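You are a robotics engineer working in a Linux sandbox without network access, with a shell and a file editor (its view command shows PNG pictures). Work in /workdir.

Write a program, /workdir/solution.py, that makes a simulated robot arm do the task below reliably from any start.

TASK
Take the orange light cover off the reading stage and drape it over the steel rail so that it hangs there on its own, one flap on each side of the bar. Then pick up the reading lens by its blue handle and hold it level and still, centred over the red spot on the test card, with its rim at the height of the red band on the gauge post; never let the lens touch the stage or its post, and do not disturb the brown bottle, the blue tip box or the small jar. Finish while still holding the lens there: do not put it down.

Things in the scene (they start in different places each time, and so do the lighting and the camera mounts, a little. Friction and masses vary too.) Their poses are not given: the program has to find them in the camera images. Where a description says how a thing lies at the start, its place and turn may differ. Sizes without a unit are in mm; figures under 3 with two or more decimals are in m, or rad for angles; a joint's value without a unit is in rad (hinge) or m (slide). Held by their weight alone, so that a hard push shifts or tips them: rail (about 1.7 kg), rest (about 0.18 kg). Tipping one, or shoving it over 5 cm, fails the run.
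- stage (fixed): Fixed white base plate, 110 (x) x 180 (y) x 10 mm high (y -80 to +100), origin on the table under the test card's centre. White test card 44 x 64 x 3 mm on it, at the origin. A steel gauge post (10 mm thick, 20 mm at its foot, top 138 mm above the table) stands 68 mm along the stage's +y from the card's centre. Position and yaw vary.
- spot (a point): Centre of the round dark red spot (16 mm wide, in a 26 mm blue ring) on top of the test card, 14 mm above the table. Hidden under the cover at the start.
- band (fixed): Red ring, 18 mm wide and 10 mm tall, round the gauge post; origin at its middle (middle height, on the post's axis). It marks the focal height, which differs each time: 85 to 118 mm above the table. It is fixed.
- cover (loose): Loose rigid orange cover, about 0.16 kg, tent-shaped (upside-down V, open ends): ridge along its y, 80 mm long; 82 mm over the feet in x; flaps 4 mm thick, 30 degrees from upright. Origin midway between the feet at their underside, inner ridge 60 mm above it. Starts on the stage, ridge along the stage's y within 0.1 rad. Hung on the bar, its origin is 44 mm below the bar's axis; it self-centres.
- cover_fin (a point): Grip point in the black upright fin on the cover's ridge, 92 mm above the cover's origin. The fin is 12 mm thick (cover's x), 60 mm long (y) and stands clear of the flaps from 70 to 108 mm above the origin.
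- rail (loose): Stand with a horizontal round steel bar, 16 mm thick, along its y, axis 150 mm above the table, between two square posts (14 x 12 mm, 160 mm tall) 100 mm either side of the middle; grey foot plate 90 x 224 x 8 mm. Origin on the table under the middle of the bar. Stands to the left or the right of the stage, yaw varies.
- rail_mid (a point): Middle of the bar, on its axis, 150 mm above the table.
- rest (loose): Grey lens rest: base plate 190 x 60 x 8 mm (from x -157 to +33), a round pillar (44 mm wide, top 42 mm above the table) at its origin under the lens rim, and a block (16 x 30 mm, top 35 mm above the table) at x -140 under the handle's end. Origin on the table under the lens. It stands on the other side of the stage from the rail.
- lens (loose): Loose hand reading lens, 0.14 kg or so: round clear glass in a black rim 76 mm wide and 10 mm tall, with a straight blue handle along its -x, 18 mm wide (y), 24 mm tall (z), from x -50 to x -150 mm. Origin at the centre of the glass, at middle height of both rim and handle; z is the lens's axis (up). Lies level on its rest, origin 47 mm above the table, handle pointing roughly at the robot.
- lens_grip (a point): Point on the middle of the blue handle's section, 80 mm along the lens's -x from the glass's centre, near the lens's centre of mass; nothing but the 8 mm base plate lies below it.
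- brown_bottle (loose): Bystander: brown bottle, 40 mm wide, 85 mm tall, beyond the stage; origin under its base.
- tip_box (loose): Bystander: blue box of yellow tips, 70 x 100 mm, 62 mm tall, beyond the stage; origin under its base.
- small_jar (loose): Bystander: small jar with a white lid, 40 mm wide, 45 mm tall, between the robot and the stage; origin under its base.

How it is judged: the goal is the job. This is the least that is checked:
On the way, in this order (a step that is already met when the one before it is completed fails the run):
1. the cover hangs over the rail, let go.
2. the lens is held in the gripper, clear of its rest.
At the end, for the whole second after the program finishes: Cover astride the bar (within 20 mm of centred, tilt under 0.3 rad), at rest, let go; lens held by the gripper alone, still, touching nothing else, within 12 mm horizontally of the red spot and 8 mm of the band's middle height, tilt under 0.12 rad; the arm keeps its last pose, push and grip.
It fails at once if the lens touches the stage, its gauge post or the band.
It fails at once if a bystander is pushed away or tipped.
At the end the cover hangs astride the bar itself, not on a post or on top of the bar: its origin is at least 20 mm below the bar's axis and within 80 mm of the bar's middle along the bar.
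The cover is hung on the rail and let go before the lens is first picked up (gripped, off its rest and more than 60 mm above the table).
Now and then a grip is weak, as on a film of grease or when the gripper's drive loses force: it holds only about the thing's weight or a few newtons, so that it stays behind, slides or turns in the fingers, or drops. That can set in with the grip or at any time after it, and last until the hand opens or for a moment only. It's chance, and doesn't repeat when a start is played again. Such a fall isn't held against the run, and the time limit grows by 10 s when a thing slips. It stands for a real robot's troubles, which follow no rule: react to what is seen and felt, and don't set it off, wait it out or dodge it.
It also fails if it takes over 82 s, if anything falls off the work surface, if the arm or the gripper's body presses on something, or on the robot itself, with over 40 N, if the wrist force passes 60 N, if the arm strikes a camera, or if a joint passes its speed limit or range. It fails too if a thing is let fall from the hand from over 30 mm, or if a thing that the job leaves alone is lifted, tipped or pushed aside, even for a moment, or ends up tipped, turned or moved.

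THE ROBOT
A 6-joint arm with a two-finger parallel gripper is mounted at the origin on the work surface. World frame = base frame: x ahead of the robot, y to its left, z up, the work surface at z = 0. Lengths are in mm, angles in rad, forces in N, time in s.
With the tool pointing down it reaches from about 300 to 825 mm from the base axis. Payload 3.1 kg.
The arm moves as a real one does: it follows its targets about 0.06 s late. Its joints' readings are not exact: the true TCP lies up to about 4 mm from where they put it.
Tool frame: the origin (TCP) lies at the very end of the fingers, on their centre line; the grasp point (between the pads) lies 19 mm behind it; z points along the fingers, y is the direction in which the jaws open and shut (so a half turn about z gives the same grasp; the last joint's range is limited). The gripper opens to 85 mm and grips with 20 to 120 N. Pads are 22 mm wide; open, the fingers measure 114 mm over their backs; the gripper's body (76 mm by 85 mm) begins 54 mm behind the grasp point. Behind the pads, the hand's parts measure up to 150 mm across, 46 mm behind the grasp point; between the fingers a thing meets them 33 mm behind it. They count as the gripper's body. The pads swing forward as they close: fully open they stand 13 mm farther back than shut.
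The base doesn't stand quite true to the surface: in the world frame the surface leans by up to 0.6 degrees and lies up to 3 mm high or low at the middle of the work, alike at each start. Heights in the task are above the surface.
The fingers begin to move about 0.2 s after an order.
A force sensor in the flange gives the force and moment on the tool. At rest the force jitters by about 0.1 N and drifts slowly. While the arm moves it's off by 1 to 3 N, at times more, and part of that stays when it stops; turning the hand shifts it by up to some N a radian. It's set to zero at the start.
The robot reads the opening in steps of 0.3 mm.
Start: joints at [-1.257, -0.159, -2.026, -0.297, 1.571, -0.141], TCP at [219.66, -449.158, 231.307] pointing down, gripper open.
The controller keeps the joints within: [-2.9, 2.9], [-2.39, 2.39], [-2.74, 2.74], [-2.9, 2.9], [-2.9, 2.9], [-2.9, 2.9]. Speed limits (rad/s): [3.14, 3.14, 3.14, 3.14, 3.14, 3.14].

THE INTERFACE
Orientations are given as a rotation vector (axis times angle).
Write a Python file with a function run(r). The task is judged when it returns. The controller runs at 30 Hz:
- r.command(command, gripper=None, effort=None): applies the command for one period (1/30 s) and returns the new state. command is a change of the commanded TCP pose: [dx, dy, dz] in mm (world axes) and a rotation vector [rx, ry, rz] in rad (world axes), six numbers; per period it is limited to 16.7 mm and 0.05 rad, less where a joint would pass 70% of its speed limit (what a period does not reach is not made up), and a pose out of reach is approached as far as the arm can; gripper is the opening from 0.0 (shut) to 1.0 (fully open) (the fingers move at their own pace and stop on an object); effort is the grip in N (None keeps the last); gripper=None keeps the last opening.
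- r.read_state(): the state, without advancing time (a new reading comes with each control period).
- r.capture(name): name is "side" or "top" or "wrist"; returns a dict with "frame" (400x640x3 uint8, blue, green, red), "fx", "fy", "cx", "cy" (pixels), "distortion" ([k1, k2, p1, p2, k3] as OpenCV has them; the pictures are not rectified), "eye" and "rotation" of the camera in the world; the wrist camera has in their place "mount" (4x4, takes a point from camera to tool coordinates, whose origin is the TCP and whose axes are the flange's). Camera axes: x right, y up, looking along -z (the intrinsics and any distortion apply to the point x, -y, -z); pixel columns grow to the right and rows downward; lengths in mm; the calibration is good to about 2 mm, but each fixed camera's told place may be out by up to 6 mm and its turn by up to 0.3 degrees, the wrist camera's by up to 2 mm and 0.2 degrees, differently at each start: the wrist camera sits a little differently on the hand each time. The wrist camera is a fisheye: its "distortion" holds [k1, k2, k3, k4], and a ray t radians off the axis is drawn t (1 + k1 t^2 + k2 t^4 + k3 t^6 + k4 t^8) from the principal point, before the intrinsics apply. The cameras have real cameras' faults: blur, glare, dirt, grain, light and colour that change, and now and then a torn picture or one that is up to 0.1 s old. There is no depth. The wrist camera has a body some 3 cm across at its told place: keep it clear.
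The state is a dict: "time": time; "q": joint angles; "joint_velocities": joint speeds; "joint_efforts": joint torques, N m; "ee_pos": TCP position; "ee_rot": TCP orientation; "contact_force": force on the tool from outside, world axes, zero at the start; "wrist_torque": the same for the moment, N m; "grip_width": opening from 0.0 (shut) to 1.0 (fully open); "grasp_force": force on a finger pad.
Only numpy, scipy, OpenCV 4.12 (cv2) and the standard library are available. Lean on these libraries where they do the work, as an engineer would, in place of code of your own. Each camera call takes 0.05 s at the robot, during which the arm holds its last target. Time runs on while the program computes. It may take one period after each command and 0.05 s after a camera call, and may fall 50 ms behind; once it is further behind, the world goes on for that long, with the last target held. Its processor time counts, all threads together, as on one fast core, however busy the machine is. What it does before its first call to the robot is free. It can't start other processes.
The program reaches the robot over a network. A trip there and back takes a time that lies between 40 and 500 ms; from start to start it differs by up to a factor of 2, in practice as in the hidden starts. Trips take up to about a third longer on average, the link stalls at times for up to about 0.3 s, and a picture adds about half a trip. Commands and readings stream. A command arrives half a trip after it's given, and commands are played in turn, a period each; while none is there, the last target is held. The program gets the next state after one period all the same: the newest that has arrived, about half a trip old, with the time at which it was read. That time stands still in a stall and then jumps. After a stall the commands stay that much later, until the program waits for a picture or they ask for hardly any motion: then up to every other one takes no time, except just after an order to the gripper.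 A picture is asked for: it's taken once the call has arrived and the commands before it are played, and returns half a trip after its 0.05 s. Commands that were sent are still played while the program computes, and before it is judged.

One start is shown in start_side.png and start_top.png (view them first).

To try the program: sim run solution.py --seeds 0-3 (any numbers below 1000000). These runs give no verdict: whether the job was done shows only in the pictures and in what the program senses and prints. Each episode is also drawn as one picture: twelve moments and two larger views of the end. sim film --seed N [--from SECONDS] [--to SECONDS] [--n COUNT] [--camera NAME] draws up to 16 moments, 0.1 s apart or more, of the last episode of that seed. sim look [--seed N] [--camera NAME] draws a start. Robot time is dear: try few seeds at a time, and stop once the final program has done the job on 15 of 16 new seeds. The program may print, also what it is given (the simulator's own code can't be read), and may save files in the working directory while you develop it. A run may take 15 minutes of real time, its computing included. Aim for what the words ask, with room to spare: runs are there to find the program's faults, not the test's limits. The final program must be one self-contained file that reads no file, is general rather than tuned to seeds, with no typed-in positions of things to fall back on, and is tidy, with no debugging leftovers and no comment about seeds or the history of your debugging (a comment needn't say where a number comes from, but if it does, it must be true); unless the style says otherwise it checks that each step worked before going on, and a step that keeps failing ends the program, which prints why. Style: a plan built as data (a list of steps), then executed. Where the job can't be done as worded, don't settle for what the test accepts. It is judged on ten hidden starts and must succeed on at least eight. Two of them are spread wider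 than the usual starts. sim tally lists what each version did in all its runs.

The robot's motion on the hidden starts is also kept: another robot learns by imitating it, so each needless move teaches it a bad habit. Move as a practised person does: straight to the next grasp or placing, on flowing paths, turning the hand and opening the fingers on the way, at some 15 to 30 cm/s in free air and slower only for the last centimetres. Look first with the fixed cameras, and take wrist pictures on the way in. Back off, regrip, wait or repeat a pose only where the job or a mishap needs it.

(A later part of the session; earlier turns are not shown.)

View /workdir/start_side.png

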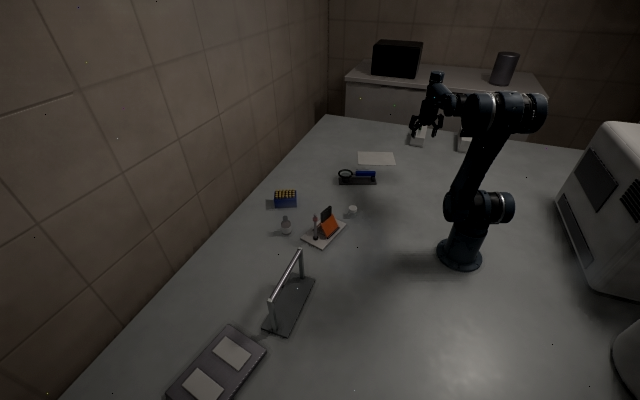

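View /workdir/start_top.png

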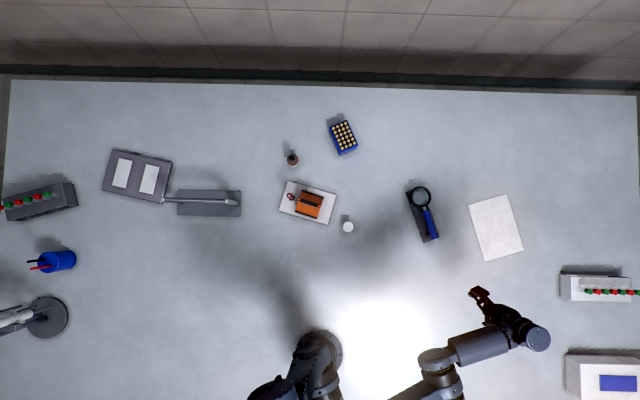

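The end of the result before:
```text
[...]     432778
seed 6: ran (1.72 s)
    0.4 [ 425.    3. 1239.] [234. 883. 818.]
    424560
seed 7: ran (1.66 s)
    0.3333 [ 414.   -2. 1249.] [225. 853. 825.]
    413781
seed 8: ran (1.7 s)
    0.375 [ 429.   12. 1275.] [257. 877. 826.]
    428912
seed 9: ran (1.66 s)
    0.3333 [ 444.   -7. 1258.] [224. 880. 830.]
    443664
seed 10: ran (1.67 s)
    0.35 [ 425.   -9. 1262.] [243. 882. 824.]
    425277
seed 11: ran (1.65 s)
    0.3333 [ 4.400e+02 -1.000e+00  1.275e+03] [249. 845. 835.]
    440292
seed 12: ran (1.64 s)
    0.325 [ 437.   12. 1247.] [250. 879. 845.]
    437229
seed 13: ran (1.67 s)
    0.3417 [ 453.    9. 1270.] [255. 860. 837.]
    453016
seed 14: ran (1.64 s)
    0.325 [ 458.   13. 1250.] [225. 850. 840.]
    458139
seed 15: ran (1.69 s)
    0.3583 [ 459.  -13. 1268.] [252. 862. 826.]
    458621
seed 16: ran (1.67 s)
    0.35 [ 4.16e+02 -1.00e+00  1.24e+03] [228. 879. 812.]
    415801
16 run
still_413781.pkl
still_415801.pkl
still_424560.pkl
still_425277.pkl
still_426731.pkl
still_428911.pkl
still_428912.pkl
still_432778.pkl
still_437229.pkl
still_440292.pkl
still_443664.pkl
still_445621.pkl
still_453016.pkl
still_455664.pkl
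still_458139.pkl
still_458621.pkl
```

```bash
cd /workdir; python3 - <<'E'
import re,os,pickle,cv2,numpy as np
t=open('dev/o.txt').read()
for s,i in re.findall(r'seed (\d+): ran.*?\n\s+(\d{6})\n',t,re.S): os.rename(f'data/still_{i}.pkl',f'data/s{s}.pkl')
D=[pickle.load(open(f'data/s{s}.pkl','rb')) for s in range(1,17)]
ims=[cv2.resize(d['wrist']['frame'],(480,300)) for d in D]
cv2.imwrite('pics/m.png',np.vstack([np.hstack(ims[i*4:i*4+4]) for i in range(4)]))
a=cv2.resize(D[1]['side']['frame'][180:310,250:380],None,fx=7,fy=7,interpolation=cv2.INTER_CUBIC)
b=cv2.resize(D[1]['top']['frame'][150:280,220:350],None,fx=7,fy=7,interpolation=cv2.INTER_CUBIC)
cv2.imwrite('pics/m2.png',np.hstack([a,b]))
for d in D[:4]: print(d['wrist']['mount'][:3,3], d['top']['fx'],d['s']['ee_pos'])
E
```

View /workdir/pics/m.png

View /workdir/pics/m2.png

```text
[  73.53952536    8.73568837 -143.33089301] 361.48333333333335 [ 219.66036752 -447.20105383  229.68409379]
[  73.54043727    8.7370911  -143.33051501] 361.48333333333335 [ 219.66314818 -447.2009706   229.68500358]
[  73.5395565     8.73501326 -143.33097643] 361.48333333333335 [ 219.66286319 -447.20305592  229.68954319]
[  73.53933698    8.73587658 -143.3309068 ] 361.48333333333335 [ 219.66119109 -447.20055075  229.6832458 ]
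```

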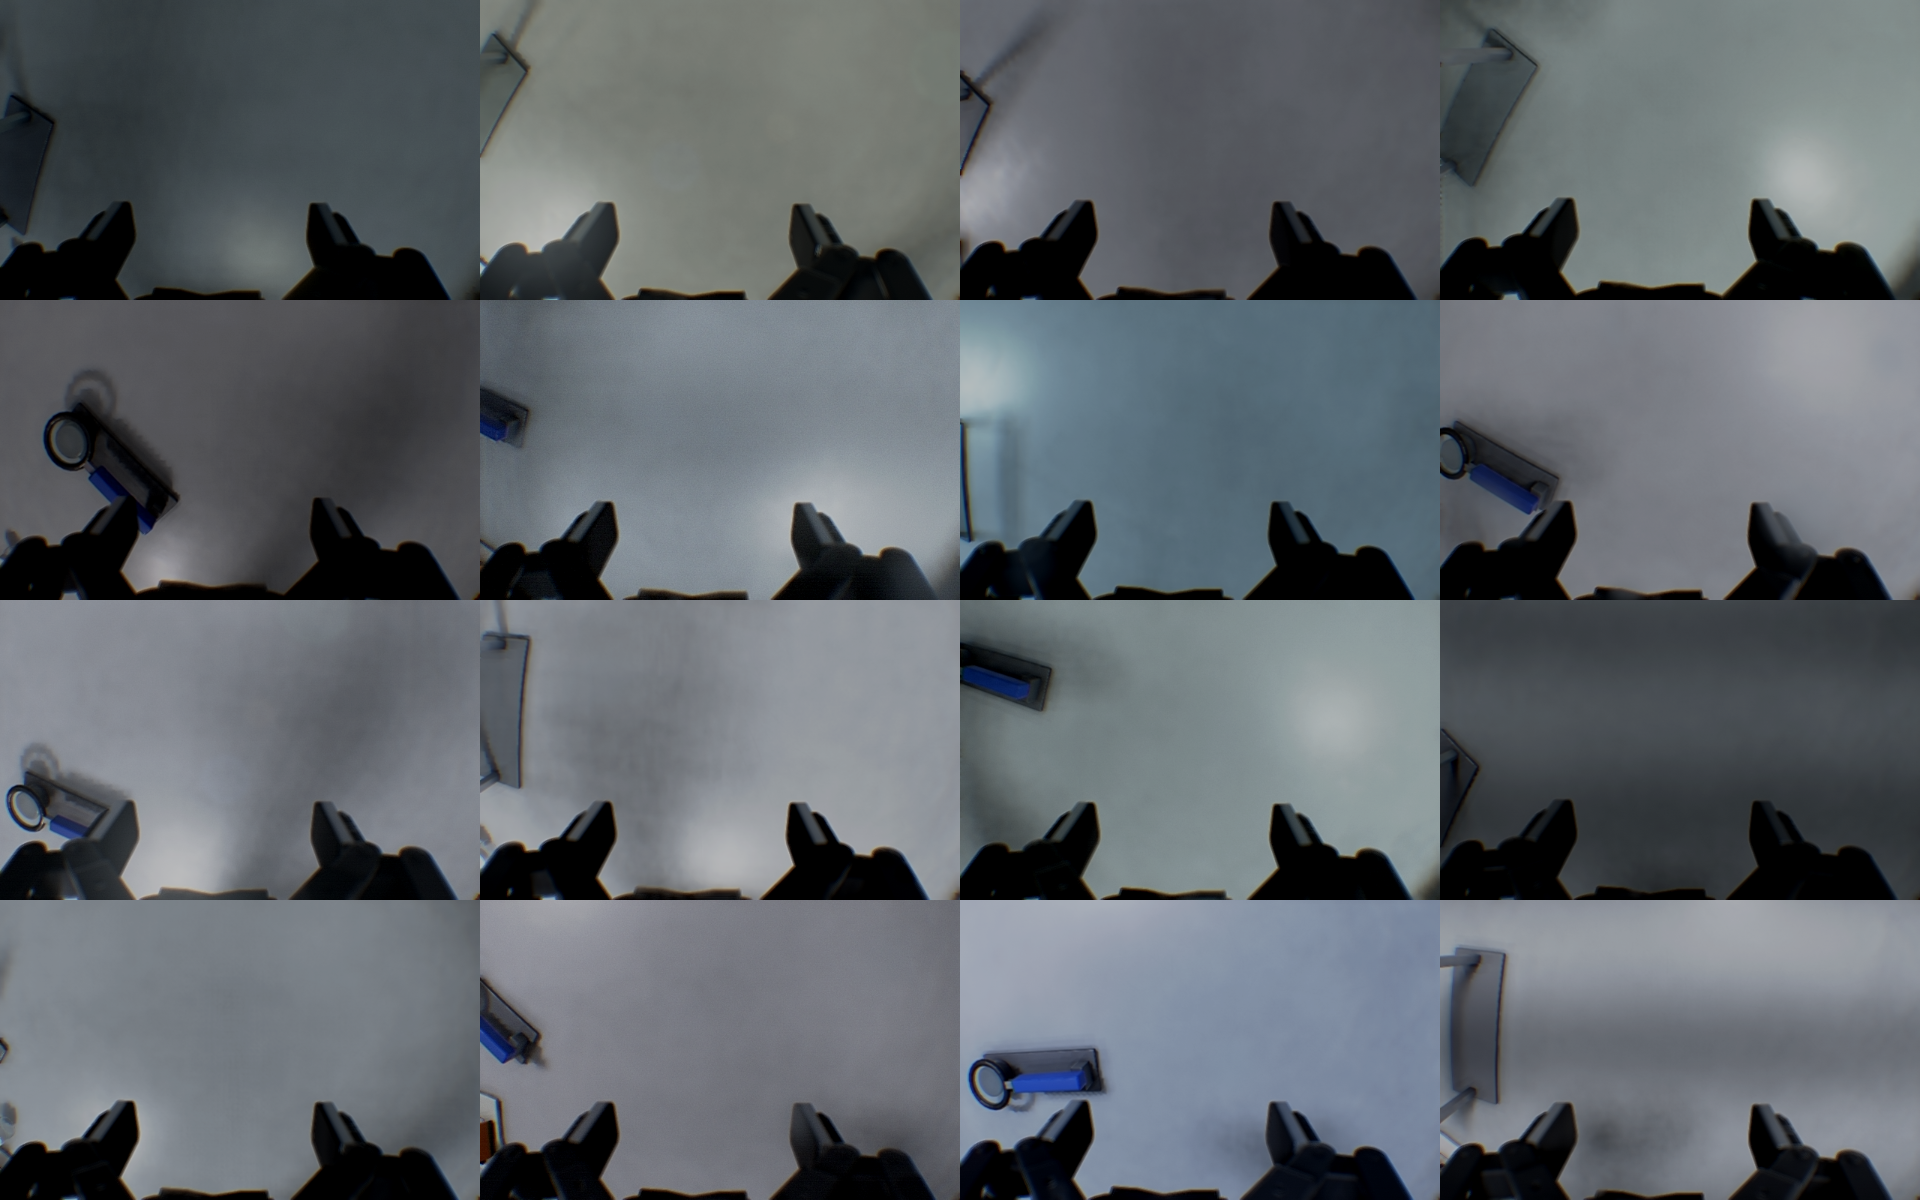

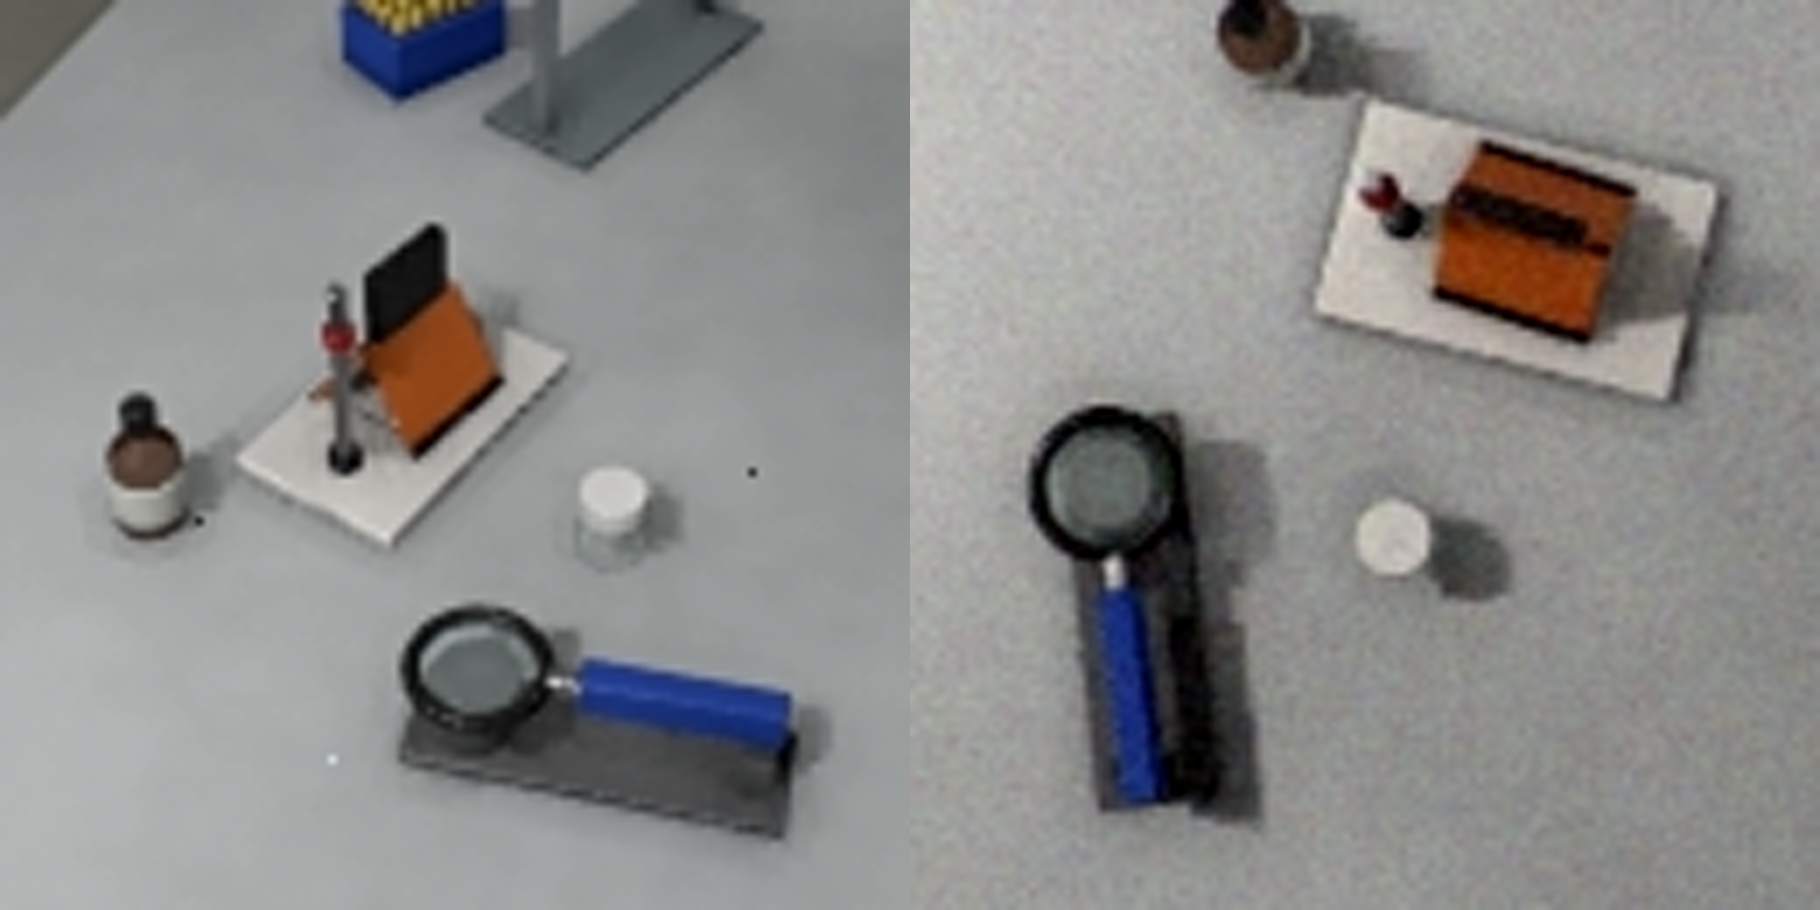

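```bash
cd /workdir; cat > dev/vis.py <<'E'
import cv2
import numpy as np
from scipy.optimize import least_squares
from scipy.spatial import ConvexHull
from scipy.spatial.transform import Rotation

cv2.setNumThreads(1)

# ---------------------------------------------------------------- poses


def pose(x=0.0, y=0.0, z=0.0, yaw=0.0, pitch=0.0, roll=0.0):
    T = np.eye(4)
    T[:3, :3] = Rotation.from_euler("ZYX", [yaw, pitch, roll]).as_matrix()
    T[:3, 3] = x, y, z
    return T


def from_rotvec(position, rotvec):
    T = np.eye(4)
    T[:3, :3] = cv2.Rodrigues(np.array(rotvec, float))[0]
    T[:3, 3] = position
    return T


def apply(T, points):
    return np.asarray(points, float) @ T[:3, :3].T + T[:3, 3]


def yaw_of(T):
    return np.arctan2(T[1, 0], T[0, 0])


def tilt_of(T):
    return np.arccos(min(1.0, abs(T[2, 2])))


def wrap(angle):
    return (angle + np.pi) % (2 * np.pi) - np.pi


def unit(v):
    return v / (np.linalg.norm(v, axis=-1, keepdims=True) + 1e-9)


inv = np.linalg.inv

# ---------------------------------------------------------------- shape models

SPACING = 3.0  # between the sample points on an edge


class Solid:
    """A convex body. Its outline gives edge samples, and it hides what lies behind it."""

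    def __init__(self, corners, creases=False, drawn=True):
        hull = ConvexHull(corners)
        self.planes = np.unique(hull.equations.round(6), axis=0)
        self.creases = creases
        rows = []
        for i, (triangle, neighbours) in enumerate(zip(hull.simplices, hull.neighbors)):
            for k, j in enumerate(neighbours):
                n1, n2 = hull.equations[i, :3], hull.equations[j, :3]
                if drawn and j > i and n1 @ n2 < 0.9999:
                    a, b = hull.points[np.delete(triangle, k)]
                    count = max(1, round(np.linalg.norm(b - a) / SPACING))
                    rows += [[a + (b - a) * (m + 0.5) / count, unit(b - a), n1, n2] for m in range(count)]
        self.rows = np.array(rows).reshape(-1, 4, 3)

    def outline(self, eye):
        p, t, n1, n2 = self.rows.transpose(1, 0, 2)
        front1, front2 = ((eye - p) * n1).sum(1) > 0, ((eye - p) * n2).sum(1) > 0
        seen = front1 | front2 if self.creases else front1 ^ front2
        return p[seen], t[seen]

    def hides(self, eye, points):
        room = -(self.planes[:, :3] @ eye + self.planes[:, 3]) - 0.2
        rate = (points - eye) @ self.planes[:, :3].T
        share = room / np.where(rate == 0, 1e-9, rate)
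        enter = np.where(rate < 0, share, 0).max(1)
        leave = np.where(rate >= 0, share, 1).min(1)
        return enter < np.minimum(leave, 1)


class Tube:
    """A round bar along a polyline; with radius 0, a printed line."""

    def __init__(self, line, radius):
        line = np.asarray(line, float)
        self.centres, self.tangents = (line[1:] + line[:-1]) / 2, unit(np.diff(line, axis=0))
        self.radius = radius

    def outline(self, eye):
        if self.radius == 0:
            return self.centres, self.tangents
        side = self.radius * unit(np.cross(self.tangents, self.centres - eye))
        return np.vstack([self.centres + side, self.centres - side]), np.vstack([self.tangents] * 2)

    def hides(self, eye, points):
        if self.radius == 0:
            return np.zeros(len(points), bool)
        rays, to_centres = unit(points - eye), self.centres - eye
        along = rays @ to_centres.T
        across = (to_centres ** 2).sum(1) - along ** 2
        in_front = along < np.linalg.norm(points - eye, axis=1)[:, None]
        return ((across < (self.radius + 1) ** 2) & in_front).any(1)


def box(x, y, z, **options):
    return Solid([(a, b, c) for a in x for b in y for c in z], **options)


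def circle(radius, z, x=0.0, y=0.0, count=32):
    a = np.linspace(0, 2 * np.pi, count + 1)
    return np.c_[x + radius * np.cos(a), y + radius * np.sin(a), np.full(count + 1, z)]


def cylinder(radius, z, x=0.0, y=0.0, **options):
    return Solid(np.vstack([circle(radius, h, x, y, 20)[:-1] for h in z]), **options)


def rod(a, b, radius):
    return Tube(np.linspace(a, b, int(np.linalg.norm(np.subtract(b, a)) / SPACING) + 1), radius)


def flap(side):
    section = [(41, 2), (37.5, 0), (0, 68), (0, 60)]
    return Solid([(side * x, y, z) for x, z in section for y in (-40, 40)])


COVER = [flap(1), flap(-1), box((-6, 6), (-30, 30), (66, 108))]
STAGE = [box((-55, 55), (-80, 100), (0, 10)), rod((0, 68, 20), (0, 68, 138), 5), cylinder(10, (10, 18), y=68)]
CARD = [Tube(circle(8, 14, count=24), 0), Tube(circle(13, 14, count=36), 0)]
RAIL = [box((-45, 45), (-112, 112), (0, 8)), rod((0, -93, 150), (0, 93, 150), 8),
        box((-7, 7), (-106, -94), (8, 160)), box((-7, 7), (94, 106), (8, 160))]
LENS = [Tube(circle(33, 0, count=64), 5), box((-150, -50), (-9, 9), (-12, 12))]
REST = [box((-157, 33), (-30, 30), (0, 8))]


def hand_shape(opening):
    """The gripper as it blocks the wrist camera's view, in the tool frame."""
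    gap, back = opening / 2, -13 * (opening / 85) ** 2
    parts = [box((-40, 40), (-45, 45), (-140, -72), drawn=False)]
    for s in (1, -1):
        parts.append(box((-13, 13), (s * (gap - 2), s * (gap + 16)), (back - 45, back + 3), drawn=False))
        parts.append(box((-21, 21), (s * (gap - 8), s * (gap + 40)), (-80, back - 36), drawn=False))
    return parts


# ---------------------------------------------------------------- pictures

BINS = 8  # edge directions told apart in the coarse search


class View:
    """One picture, rectified to a pinhole camera, with the camera's place in the world."""

    def __init__(self, shot, tool=None, opening=85.0):
        K = np.array([[shot["fx"], 0, shot["cx"]], [0, shot["fy"], shot["cy"]], [0, 0, 1]])
        distortion = np.asarray(shot["distortion"], float)
        self.K, self.blockers = K.copy(), []
        if "mount" in shot:
            self.K[:2, 2] += 100, 60
            maps = cv2.fisheye.initUndistortRectifyMap(K, distortion, np.eye(3), self.K, (840, 520), cv2.CV_16SC2)
            camera = tool @ shot["mount"]
            self.blockers = [(hand_shape(opening), tool)]
        else:
            maps = cv2.initUndistortRectifyMap(K, distortion, None, K, (640, 400), cv2.CV_16SC2)
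            camera = from_rotvec(shot["eye"], shot["rotation"])
        self.tool, self.eye = tool, camera[:3, 3]
        self.P = self.K @ inv(camera @ np.diag([1, -1, -1, 1]))[:3]
        frame = shot["frame"]
        inside = cv2.remap(np.ones(frame.shape[:2], np.uint8), *maps, cv2.INTER_NEAREST)
        self.inside = cv2.erode(inside, np.ones((7, 7), np.uint8), borderValue=0) > 0
        # The grey table fills most of every picture: it sets exposure and white balance.
        grey = np.median(frame[100::8, 120:520:8].reshape(-1, 3), axis=0) + 2
        flat = cv2.remap(frame, *maps, cv2.INTER_LINEAR, borderMode=cv2.BORDER_REPLICATE)
        self.image = cv2.GaussianBlur(cv2.transform(flat.astype(np.float32), np.diag(1 / grey)), (0, 0), 0.7)
        self.tone = cv2.sqrt(self.image + 0.05)
        self._responses = {}
        self._edges = None

    def project(self, points):
        h = points @ self.P[:, :3].T + self.P[:, 3]
        return h[:, :2] / np.maximum(h[:, 2:], 1.0)

    def on_plane(self, pixel, z):
        ray = np.linalg.solve(self.P[:, :3], [pixel[0], pixel[1], 1.0])
        return self.eye + ray * (z - self.eye[2]) / ray[2]

    def scale(self, point):
        """Pixels per mm at a point."""
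        return self.K[0, 0] / max(self.P[2, :3] @ point + self.P[2, 3], 30.0)

    def tint(self, name):
        b, g, r = cv2.split(self.image)
        excess = {"orange": r - np.maximum(b, g), "blue": b - np.maximum(r, g)}[name]
        return np.maximum(excess, 0) / (r + g + b + 0.3)

    def samples(self, parts, T, others=(), gap=3.0):
        """The visible outline of a thing at pose T: points in its own frame, normals in the picture."""
        eye = apply(inv(T), self.eye)
        outlines = [part.outline(eye) for part in parts]
        owner = np.concatenate([np.full(len(p), i) for i, (p, _) in enumerate(outlines)])
        stride = max(1, round(gap / (SPACING * self.scale(T[:3, 3]))))
        points, tangents = (np.vstack(column)[::stride] for column in zip(*outlines))
        owner = owner[::stride]
        world = apply(T, points)
        pixels = self.project(world)
        col, row = np.clip(pixels, 0, np.array(self.inside.shape[::-1]) - 1).astype(int).T
        seen = self.inside[row, col]
        for i, part in enumerate(parts):
            seen &= (owner == i) | ~part.hides(eye, points)
        for blocker, B in [*others, *self.blockers]:
            B = inv(B)
            for part in blocker:
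                seen &= ~part.hides(apply(B, self.eye), apply(B, world))
        along = unit(self.project(apply(T, points + tangents)) - pixels)
        return points[seen], (along[:, ::-1] * (1, -1))[seen]

    def edges(self):
        """Strength (0 to 1) and doubled direction of the thinned edges."""
        if self._edges is None:
            gx, gy = cv2.Sobel(self.tone, -1, 1, 0, scale=1 / 8), cv2.Sobel(self.tone, -1, 0, 1, scale=1 / 8)
            mean = np.full((1, 3), 1 / 3)
            xx, yy, xy = (cv2.transform(m, mean) for m in (gx * gx, gy * gy, gx * gy))
            size = cv2.sqrt(xx + yy)
            noise = float(np.median(size[::5, ::5]))
            excess = np.maximum(size - 2 * noise, 0)
            around = cv2.blur(size, (7, 7))
            strength = excess / (excess + 0.5 * around + 2 * noise + 0.006) * self.inside
            self._edges = strength, (xx - yy) / (xx + yy + 1e-9), 2 * xy / (xx + yy + 1e-9)
        return self._edges

    def response(self, direction, reach):
        """How well an edge of one direction is borne out within `reach` pixels of each pixel."""
        if (direction, reach) not in self._responses:
            strength, c, s = self.edges()
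            angle = 2 * np.pi * direction / BINS
            match = np.maximum(c * float(np.cos(angle)) + s * float(np.sin(angle)), 0)
            sharp = strength * match * match * match
            wide = cv2.dilate(sharp, np.ones((2 * reach + 1,) * 2, np.uint8))
            self._responses[direction, reach] = wide - 0.7 * cv2.blur(wide, (6 * reach + 15,) * 2)
        return self._responses[direction, reach]

    def find_edges(self, pixels, normals, reach):
        """The offset along each normal to the best edge within `reach` pixels, and a weight for it."""
        steps = np.arange(-reach - 1.5, reach + 1.6, 0.5)
        profile = 0
        for slide in (-1.5, 0, 1.5):
            grid = (pixels + slide * normals[:, ::-1] * (1, -1))[:, None] + steps[:, None] * normals[:, None]
            profile = profile + cv2.remap(self.tone, grid.astype(np.float32), None, cv2.INTER_LINEAR,
                                          borderMode=cv2.BORDER_REPLICATE) / 3
        slope = np.linalg.norm(profile[:, 2:] - profile[:, :-2], axis=2)
        before, here, after, offsets = slope[:, :-2], slope[:, 1:-1], slope[:, 2:], steps[2:-2]
        merit = np.where((here >= before) & (here > after), here, 0) * np.exp(-(offsets / reach) ** 2)
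        rows, best = np.arange(len(pixels)), merit.argmax(1)
        a, b, c = before[rows, best], here[rows, best], after[rows, best]
        offset = offsets[best] + 0.25 * np.clip((c - a) / np.maximum(2 * b - a - c, 1e-6), -1, 1)
        return offset, np.where(merit[rows, best] > 0, b * b / (b * b + 0.03 ** 2), 0)


def search(views, parts, centre, span, step, yaws, others=(), slack=0):
    """Best upright pose on a grid of places (centre +- span) and yaws, and its score.

    The views may disagree by `slack` cells; the first view then decides the place.
    """
    nx, ny = (2 * (np.array(span) / step).astype(int) + 1).tolist()
    corner = np.array([centre[0] - nx // 2 * step, centre[1] - ny // 2 * step, centre[2]])
    best = (-np.inf, None)
    for yaw in yaws:
        T, total = pose(*centre, yaw), 0
        for view in views:
            scale = view.scale(T[:3, 3])
            points, normals = view.samples(parts, T, others, gap=max(5.0, 7 * scale))
            directions = np.round(np.arctan2(normals[:, 1], normals[:, 0]) / np.pi * BINS).astype(int) % BINS
            origins = (points @ T[:3, :3].T + corner) @ view.P[:, :3].T + view.P[:, 3]
            H, score = view.P[:, :3] * step, np.zeros((ny, nx), np.float32)
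            reach = int(step * scale / 2.5)
            for origin, direction in zip(origins, directions):
                H[:, 2] = origin
                score += cv2.warpPerspective(view.response(direction, reach), H, (nx, ny),
                                             flags=cv2.INTER_NEAREST | cv2.WARP_INVERSE_MAP)
            if view is not views[0]:
                score = cv2.dilate(score, np.ones((2 * slack + 1,) * 2, np.uint8))
            total = total + score / max(len(points), 20) / len(views)
        _, peak, _, (i, j) = cv2.minMaxLoc(total)
        if peak > best[0]:
            best = (peak, pose(*(corner + (i * step, j * step, 0)), yaw))
    return best[1], best[0]


def fit(view, parts, guess, spread, others=(), reaches=(6, 3, 2)):
    """Refine a pose against the picture's edges. Returns it and the share of its outline that was found.

    `spread` is how far the guess may be out, along and about the thing's own axes.
    """
    spread = np.array(spread, float)
    free = spread > 0

    def moved(u):
        delta = np.zeros(6)
        delta[free] = u * spread[free]
        return guess @ from_rotvec(delta[:3], delta[3:])

    u, support = np.zeros(free.sum()), 0.0
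    for reach in reaches:
        points, normals = view.samples(parts, moved(u), others)
        if len(points) < 12:
            return guess, 0.0
        pixels = view.project(apply(moved(u), points))
        offset, weight = view.find_edges(pixels, normals, reach)
        goal, width = (pixels * normals).sum(1) + offset, reach / 3

        def misses(u):
            return (view.project(apply(moved(u), points)) * normals).sum(1) - goal

        def residuals(u):
            e = misses(u)
            return np.r_[0.5 * e * np.sqrt(weight / (1 + (e / width) ** 2)), u]

        u = least_squares(residuals, u, method="lm", xtol=1e-3, ftol=1e-3, max_nfev=60).x
        support = np.mean(weight * (np.abs(misses(u)) < 1.5))
    return moved(u), support


def blobs(view, tint, z, count):
    """Places within the arm's reach, at height z, where a colour is strongest."""
    strength = cv2.GaussianBlur(view.tint(tint), (0, 0), 3)
    places = []
    for _ in range(12):
        _, peak, _, pixel = cv2.minMaxLoc(strength)
        place = view.on_plane(pixel, z)
        cv2.circle(strength, pixel, int(75 * view.scale(place)), 0, -1)
        if peak > 0.02 and place[0] > 200 and 280 < np.hypot(*place[:2]) < 850:
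            places.append(place)
    return places[:count]


def moved_parts(parts, T):
    import copy
    out=[]
    for p in parts:
        q=copy.copy(p)
        if isinstance(p,Solid):
            q.rows=p.rows@T[:3,:3].T; q.rows[:,0]+=T[:3,3]; q.planes=p.planes@inv(T)
        else:
            q.centres=apply(T,p.centres); q.tangents=p.tangents@T[:3,:3].T
        out.append(q)
    return out
COVERED_STAGE = STAGE + moved_parts(COVER, pose(z=10))
LENS_ON_REST = REST + moved_parts(LENS, pose(z=47))

def survey(top, side):
    views = [top, side]
    place = blobs(top, "orange", 45, 1)[0]
    stage, s1 = search(views, COVERED_STAGE, (*place[:2], 0), (32, 32), 4, np.arange(-0.8, 0.81, 0.08), slack=3)
    found = []
    for place in blobs(top, "blue", 55, 3):
        bearing = np.arctan2(place[1], place[0])
        centre = (place[0] + 100 * np.cos(bearing), place[1] + 100 * np.sin(bearing), 0)
        found.append(search(views, LENS_ON_REST, centre, (70, 100), 5, bearing + np.arange(-0.9, 0.91, 0.075), slack=2))
    rest, s2 = max(found, key=lambda f: f[1])
    away = np.sign(stage[1, 3] - rest[1, 3])
    rail, s3 = search(views, RAIL, (stage[0, 3] - 30, stage[1, 3] + away * 300, 0), (240, 180), 5, np.arange(-0.8, 0.81, 0.067), slack=2)
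    return [(COVERED_STAGE, stage, s1), (LENS_ON_REST, rest, s2), (RAIL, rail, s3)], [round(f[1],2) for f in found]
E
cat > dev/draw.py <<'E'
import cv2,numpy as np
def draw(S,v,items,zoom=2,crop=None,gain=0.6):
    im=cv2.resize(np.clip(v.image**0.7*255*gain,0,255).astype(np.uint8),None,fx=zoom,fy=zoom,interpolation=cv2.INTER_CUBIC)
    cols=[(0,255,0),(0,255,255),(255,0,255),(255,255,0)]
    for k,it in enumerate(items):
        parts,T=it[:2]; oth=it[2] if len(it)>2 else ()
        p,n=v.samples(parts,T,oth)
        for q in v.project(S.apply(T,p)):
            cv2.circle(im,tuple(np.round(((q+.5)*zoom-.5)*16).astype(int).tolist()),12,cols[k%4],-1,cv2.LINE_AA,4)
    if crop: im=im[int(crop[1]*zoom):int(crop[3]*zoom),int(crop[0]*zoom):int(crop[2]*zoom)]
    return im
def grid(ims,n):
    ims=list(ims)
    while len(ims)%n: ims.append(ims[0]*0)
    return np.vstack([np.hstack(ims[i:i+n]) for i in range(0,len(ims),n)])
E
cat > dev/t1.py <<'E'
import sys,pickle,time; sys.path.insert(0,'dev')
import vis as S, numpy as np, cv2; from draw import *
ims=[]
for s in range(1,17):
    d=pickle.load(open(f'data/s{s}.pkl','rb')); t=time.process_time()
    top,side=S.View(d['top']),S.View(d['side'])
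    res,f=S.survey(top,side); t=time.process_time()-t
    it=[];o=''
    for parts,T,sc in res:
        T2,su=S.fit(top,parts,T,(5,5,0,0,0,.05),reaches=(2,2))
        it.append((parts,T2)); o+=' | %4.0f %4.0f %5.2f sc %.2f su %.2f'%(T2[0,3],T2[1,3],S.yaw_of(T2),sc,su)
    print(s,round(t,2),o,f)
    ims.append(draw(S,top,it,1.6,(130,110,500,280)))
cv2.imwrite('pics/m.png',grid(ims,3))
E
python3 dev/t1.py
```

View /workdir/pics/m.png

```text
1 0.36  |  513  114  0.24 sc 0.26 su 0.86 |  481  351  0.11 sc 0.31 su 0.79 |  495 -219 -0.07 sc 0.33 su 0.82 [0.31, 0.09]
2 0.38  |  576   68 -0.25 sc 0.27 su 0.93 |  458  269  0.11 sc 0.29 su 0.92 |  568 -303 -0.33 sc 0.27 su 0.65 [0.29, 0.1, 0.1]
3 0.32  |  565   24  0.05 sc 0.28 su 0.94 |  449  292 -0.11 sc 0.29 su 0.72 |  565 -239 -0.26 sc 0.29 su 0.76 [0.29]
4 0.39  |  672  -70 -0.17 sc 0.22 su 0.83 |  545  303  0.32 sc 0.28 su 0.73 |  474 -329 -0.22 sc 0.27 su 0.88 [0.26, 0.09, 0.28]
5 0.35  |  662  -46 -0.17 sc 0.24 su 0.91 |  394 -336 -0.37 sc 0.34 su 0.91 |  523  216 -0.32 sc 0.26 su 0.82 [0.34, 0.1]
6 0.4  |  528   14 -0.13 sc 0.22 su 0.84 |  616 -308  0.05 sc 0.31 su 0.87 |  553  345 -0.12 sc 0.22 su 0.76 [0.31, 0.3, 0.12]
7 0.34  |  579  105 -0.16 sc 0.25 su 0.86 |  531  389 -0.15 sc 0.28 su 0.86 |  557 -172  0.23 sc 0.26 su 0.77 [0.28, 0.14]
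8 0.37  |  599  143  0.17 sc 0.22 su 0.84 |  482 -281 -0.01 sc 0.33 su 0.83 |  523  384 -0.08 sc 0.26 su 0.89 [0.33, 0.09]
9 0.34  |  671  104  0.22 sc 0.19 su 0.67 |  444 -203  0.11 sc 0.27 su 0.90 |  490  257  0.27 sc 0.20 su 0.76 [0.27, 0.1]
10 0.31  |  666  -52 -0.22 sc 0.23 su 0.88 |  542  259 -0.04 sc 0.34 su 0.90 |  509 -316  0.25 sc 0.28 su 0.79 [0.34, 0.13]
11 0.38  |  646  -84 -0.30 sc 0.18 su 0.79 |  566 -375  0.13 sc 0.30 su 0.81 |  584  349 -0.26 sc 0.24 su 0.70 [0.3, 0.11, 0.1]
12 0.34  |  464  104 -0.24 sc 0.23 su 0.88 |  586  376  0.11 sc 0.30 su 0.90 |  522 -152 -0.26 sc 0.25 su 0.78 [0.3, 0.11]
13 0.34  |  513   46 -0.15 sc 0.25 su 0.85 |  522  297  0.09 sc 0.31 su 0.78 |  605 -154 -0.34 sc 0.25 su 0.70 [0.11, 0.31]
14 0.35  |  518  -81  0.22 sc 0.21 su 0.89 |  599 -325 -0.23 sc 0.27 su 0.77 |  615  337  0.14 sc 0.20 su 0.79 [0.27, 0.11]
15 0.38  |  561  113 -0.24 sc 0.24 su 0.89 |  441 -317  0.06 sc 0.12 su 0.32 |  447  305 -0.11 sc 0.24 su 0.84 [0.12, 0.09]
16 0.39  |  491   -6 -0.09 sc 0.28 su 0.89 |  519  290  0.07 sc 0.28 su 0.95 |  474 -316  0.26 sc 0.25 su 0.83 [0.28, 0.25, 0.1]
```

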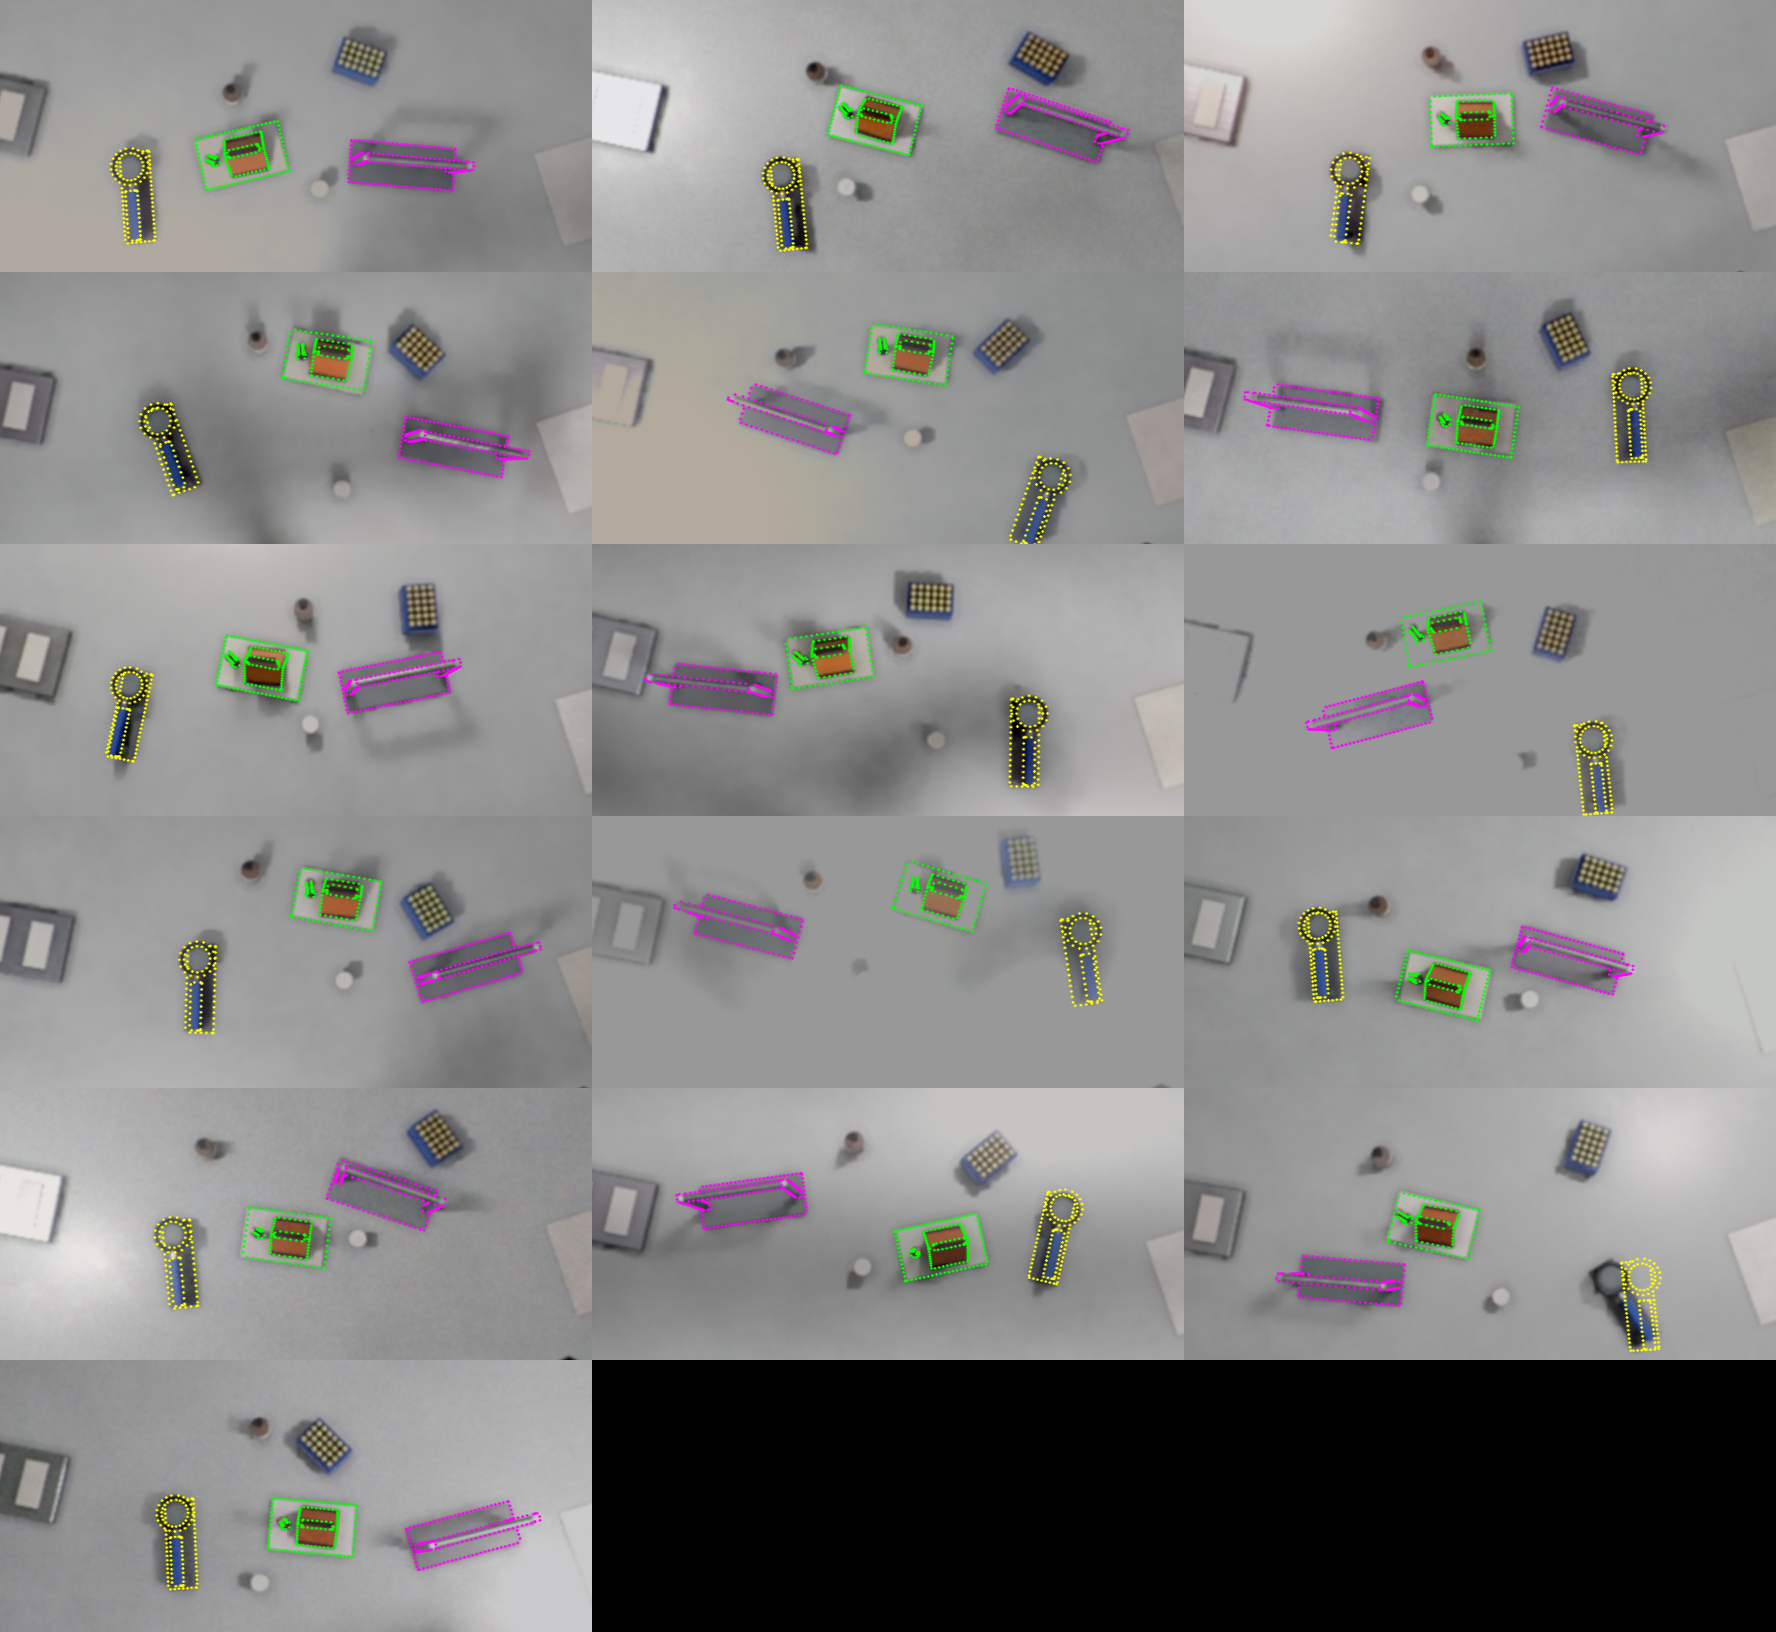

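```bash
cd /workdir; python3 - <<'E'
s=open('dev/vis.py').read()
s=s.replace('''def search(views, parts, centre, span, step, yaws, others=(), slack=0):''','''def search(views, parts, centre, span, step, yaws, others=(), slack=0, pivot=(0, 0, 0)):''')
s=s.replace('''        T, total = pose(*centre, yaw), 0
''','''        turned = pose(yaw=yaw) @ pose(*np.negative(pivot))
        T, total = pose(*centre) @ turned, 0
''')
s=s.replace("(points @ T[:3, :3].T + corner) @","(apply(turned, points) + corner) @")
s=s.replace("pose(*(corner + (i * step, j * step, 0)), yaw))","pose(*(corner + (i * step, j * step, 0))) @ turned)")
a=s.index("        bearing = np.arctan2(place[1]"); b=s.index("    rest, s2")
s=s[:a]+"        found.append(search(views, LENS_ON_REST, (*place[:2],0), (45, 30), 4, np.arange(-1.3, 1.31, 0.065), slack=3,pivot=(-100,0,0)))\n"+s[b:]
open('dev/vis.py','w').write(s)
E
python3 dev/t1.py | tail -3
cat > dev/ex.py <<'E'
import sys,pickle,time; sys.path.insert(0,'/workdir/dev')
from vis import *
FLIP=np.diag([1.,-1,-1,1])
def run(r):
    log=[];shots=[]
    st=[r.read_state()]
    def hand(): return from_rotvec(st[0]['ee_pos'],st[0]['ee_rot'])@FLIP
    def vec(T): return np.r_[T[:3,3],Rotation.from_matrix(T[:3,:3]).as_euler('ZYX')]
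    cur=[vec(hand())]
    def send(v,g=None,e=None):
        A,B=pose(*cur[0]),pose(*v)
        st[0]=r.command(np.r_[v[:3]-cur[0][:3],cv2.Rodrigues(B[:3,:3]@A[:3,:3].T)[0].ravel()],g,e); cur[0]=v; log.append((v,g,st[0]))
    def move(legs,g=None):
        P=[cur[0]]
        for T,sp in legs:
            v=vec(T); a=P[-1]; v[3]=a[3]+wrap(v[3]-a[3])
            n=max(1,int(np.ceil(30*max(np.linalg.norm(v[:3]-a[:3])/sp,np.linalg.norm(v[3:]-a[3:])/1.1))))
            P+=list(np.linspace(a,v,n+1)[1:])
        k=np.hanning(15)[1:-1];k/=k.sum()
        P=np.pad(np.array(P),((12,12),(0,0)),'edge')
        for v in np.array([np.convolve(c,k,'valid') for c in P.T]).T[1:]: send(v,g)
    def hold(n,g=None,e=None):
        for i in range(n): send(cur[0],g,e)
    def look(tag,n='wrist'):
        c=r.capture(n); st[0]=r.read_state(); shots.append((tag,n,c,st[0],len(log)))
        return View(c,hand()@FLIP,85*st[0]['grip_width'])
    top,side=look('start','top'),look('start','side')
    res,_=survey(top,side)
    stage,rest,rail=[fit(top,p,T,(5,5,0,0,0,.05),reaches=(2,2))[0] for p,T,_ in res]
    def loc(v,parts,T):
        T1,sc=search([v],parts,T[:3,3],(20,20),2,yaw_of(T)+np.arange(-.06,.07,.03))
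        T2,su=fit(v,parts,T1,(5,5,4,.005,.005,.05)); print((T2-T)[:3,3].round(1),round(yaw_of(T2)-yaw_of(T),3),round(sc,2),round(su,2)); return T2
    Q=-np.pi/2
    move([(stage@pose(0,0,200,Q),280)]); hold(4)
    v=look('cover'); stage=loc(v,COVERED_STAGE,stage)
    cover,su=fit(v,COVER,stage@pose(z=10),(4,4,1,0,0,.06),reaches=(10,5,2)); print('cover',vec(inv(stage)@cover).round(2),su)
    move([(cover@pose(0,0,90,Q),220),(cover@pose(0,0,73,Q),70)],0.55); hold(25,0.0,50); look('coverheld')
    move([(cover@pose(0,0,225,Q),220),(rail@pose(0,0,252,Q),260)]); hold(4)
    v=look('rail')
    move([(rail@pose(0,0,192,Q),150),(rail@pose(0,0,181,Q),40)]); hold(4); look('hung'); hold(15,0.6)
    move([(rail@pose(0,0,245,Q),200),(rest@pose(-80,0,160),280)],1.0); hold(4)
    v=look('lens'); look('lens','top'); look('lens','side'); rest=loc(v,LENS_ON_REST,rest)
    move([(rest@pose(-80,0,45),220),(rest@pose(-80,0,26),70)],0.6); hold(25,0.0,80); look('lensheld')
    move([(rest@pose(-80,0,156),220),(stage@pose(-80,0,156),250)]); hold(4); look('above')
    move([(stage@pose(-80,0,80),150)]); hold(4); look('final'); hold(10)
    pickle.dump(dict(log=log,shots=shots,stage=stage,rest=rest,rail=rail,cover=cover),open('/workdir/data/ex_%d.pkl'%int(shots[0][2]['eye'][0]*1000),'wb'))
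E
sim run dev/ex.py --seeds 1-3; ls data
```

```text
14 0.34  |  518  -81  0.22 sc 0.21 su 0.89 |  593 -321 -0.21 sc 0.30 su 0.83 |  615  337  0.14 sc 0.20 su 0.79 [0.3, 0.1]
15 0.35  |  561  113 -0.24 sc 0.24 su 0.89 |  441 -253  0.52 sc 0.31 su 0.86 |  447  305 -0.11 sc 0.24 su 0.84 [0.31, 0.08]
16 0.38  |  491   -6 -0.09 sc 0.28 su 0.89 |  520  290  0.07 sc 0.31 su 0.95 |  474 -316  0.26 sc 0.25 su 0.83 [0.31, 0.22, 0.1]
seed 1: ran (20.9 s, 0.55 s of it while the program computed)
  peaks (forces smoothed over 0.04 s; joint_speed as a share of its limit): {'wrist_N': 4.68, 'joint_speed': 0.47}
  printed:
    [ 0.7 -9.1 -3.6] -0.035 0.21 0.7
    cover [-0.    0.    9.82 -0.    0.   -0.  ] 0.8381374
    [ 3.2 -8.1 -1.4] -0.01 0.27 0.57
seed 2: ran (21.18 s, 0.58 s of it while the program computed)
  peaks (forces smoothed over 0.04 s; joint_speed as a share of its limit): {'wrist_N': 6.8, 'joint_speed': 0.3}
  printed:
    [-4.6 -3.   1.8] -0.012 0.21 0.49
    cover [ 3.58  0.05  9.66 -0.06  0.    0.  ] 0.5257376
    [-3.4 -5.6 -5.9] -0.011 0.31 0.6
seed 3: ran (20.81 s, 0.48 s of it while the program computed)
  peaks (forces smoothed over 0.04 s; joint_speed as a share of its limit): {'wrist_N': 6.25, 'joint_speed': 0.29}
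  printed:
    [-2.7  1.5 -4.7] -0.055 0.24 0.73
    cover [-0.04  0.03  9.83 -0.    0.    0.  ] 0.8693742
    [2.6 1.8 0.3] 0.012 0.25 0.52
seed 1 drawn, picture: /workdir/pics/film_20_1.png
seed 2 drawn, picture: /workdir/pics/film_20_2.png
seed 3 drawn, picture: /workdir/pics/film_20_3.png
3 run
ex_426731.pkl
ex_428911.pkl
ex_455664.pkl
s1.pkl
s10.pkl
s11.pkl
s12.pkl
s13.pkl
s14.pkl
s15.pkl
s16.pkl
s2.pkl
s3.pkl
s4.pkl
s5.pkl
s6.pkl
s7.pkl
s8.pkl
s9.pkl
```

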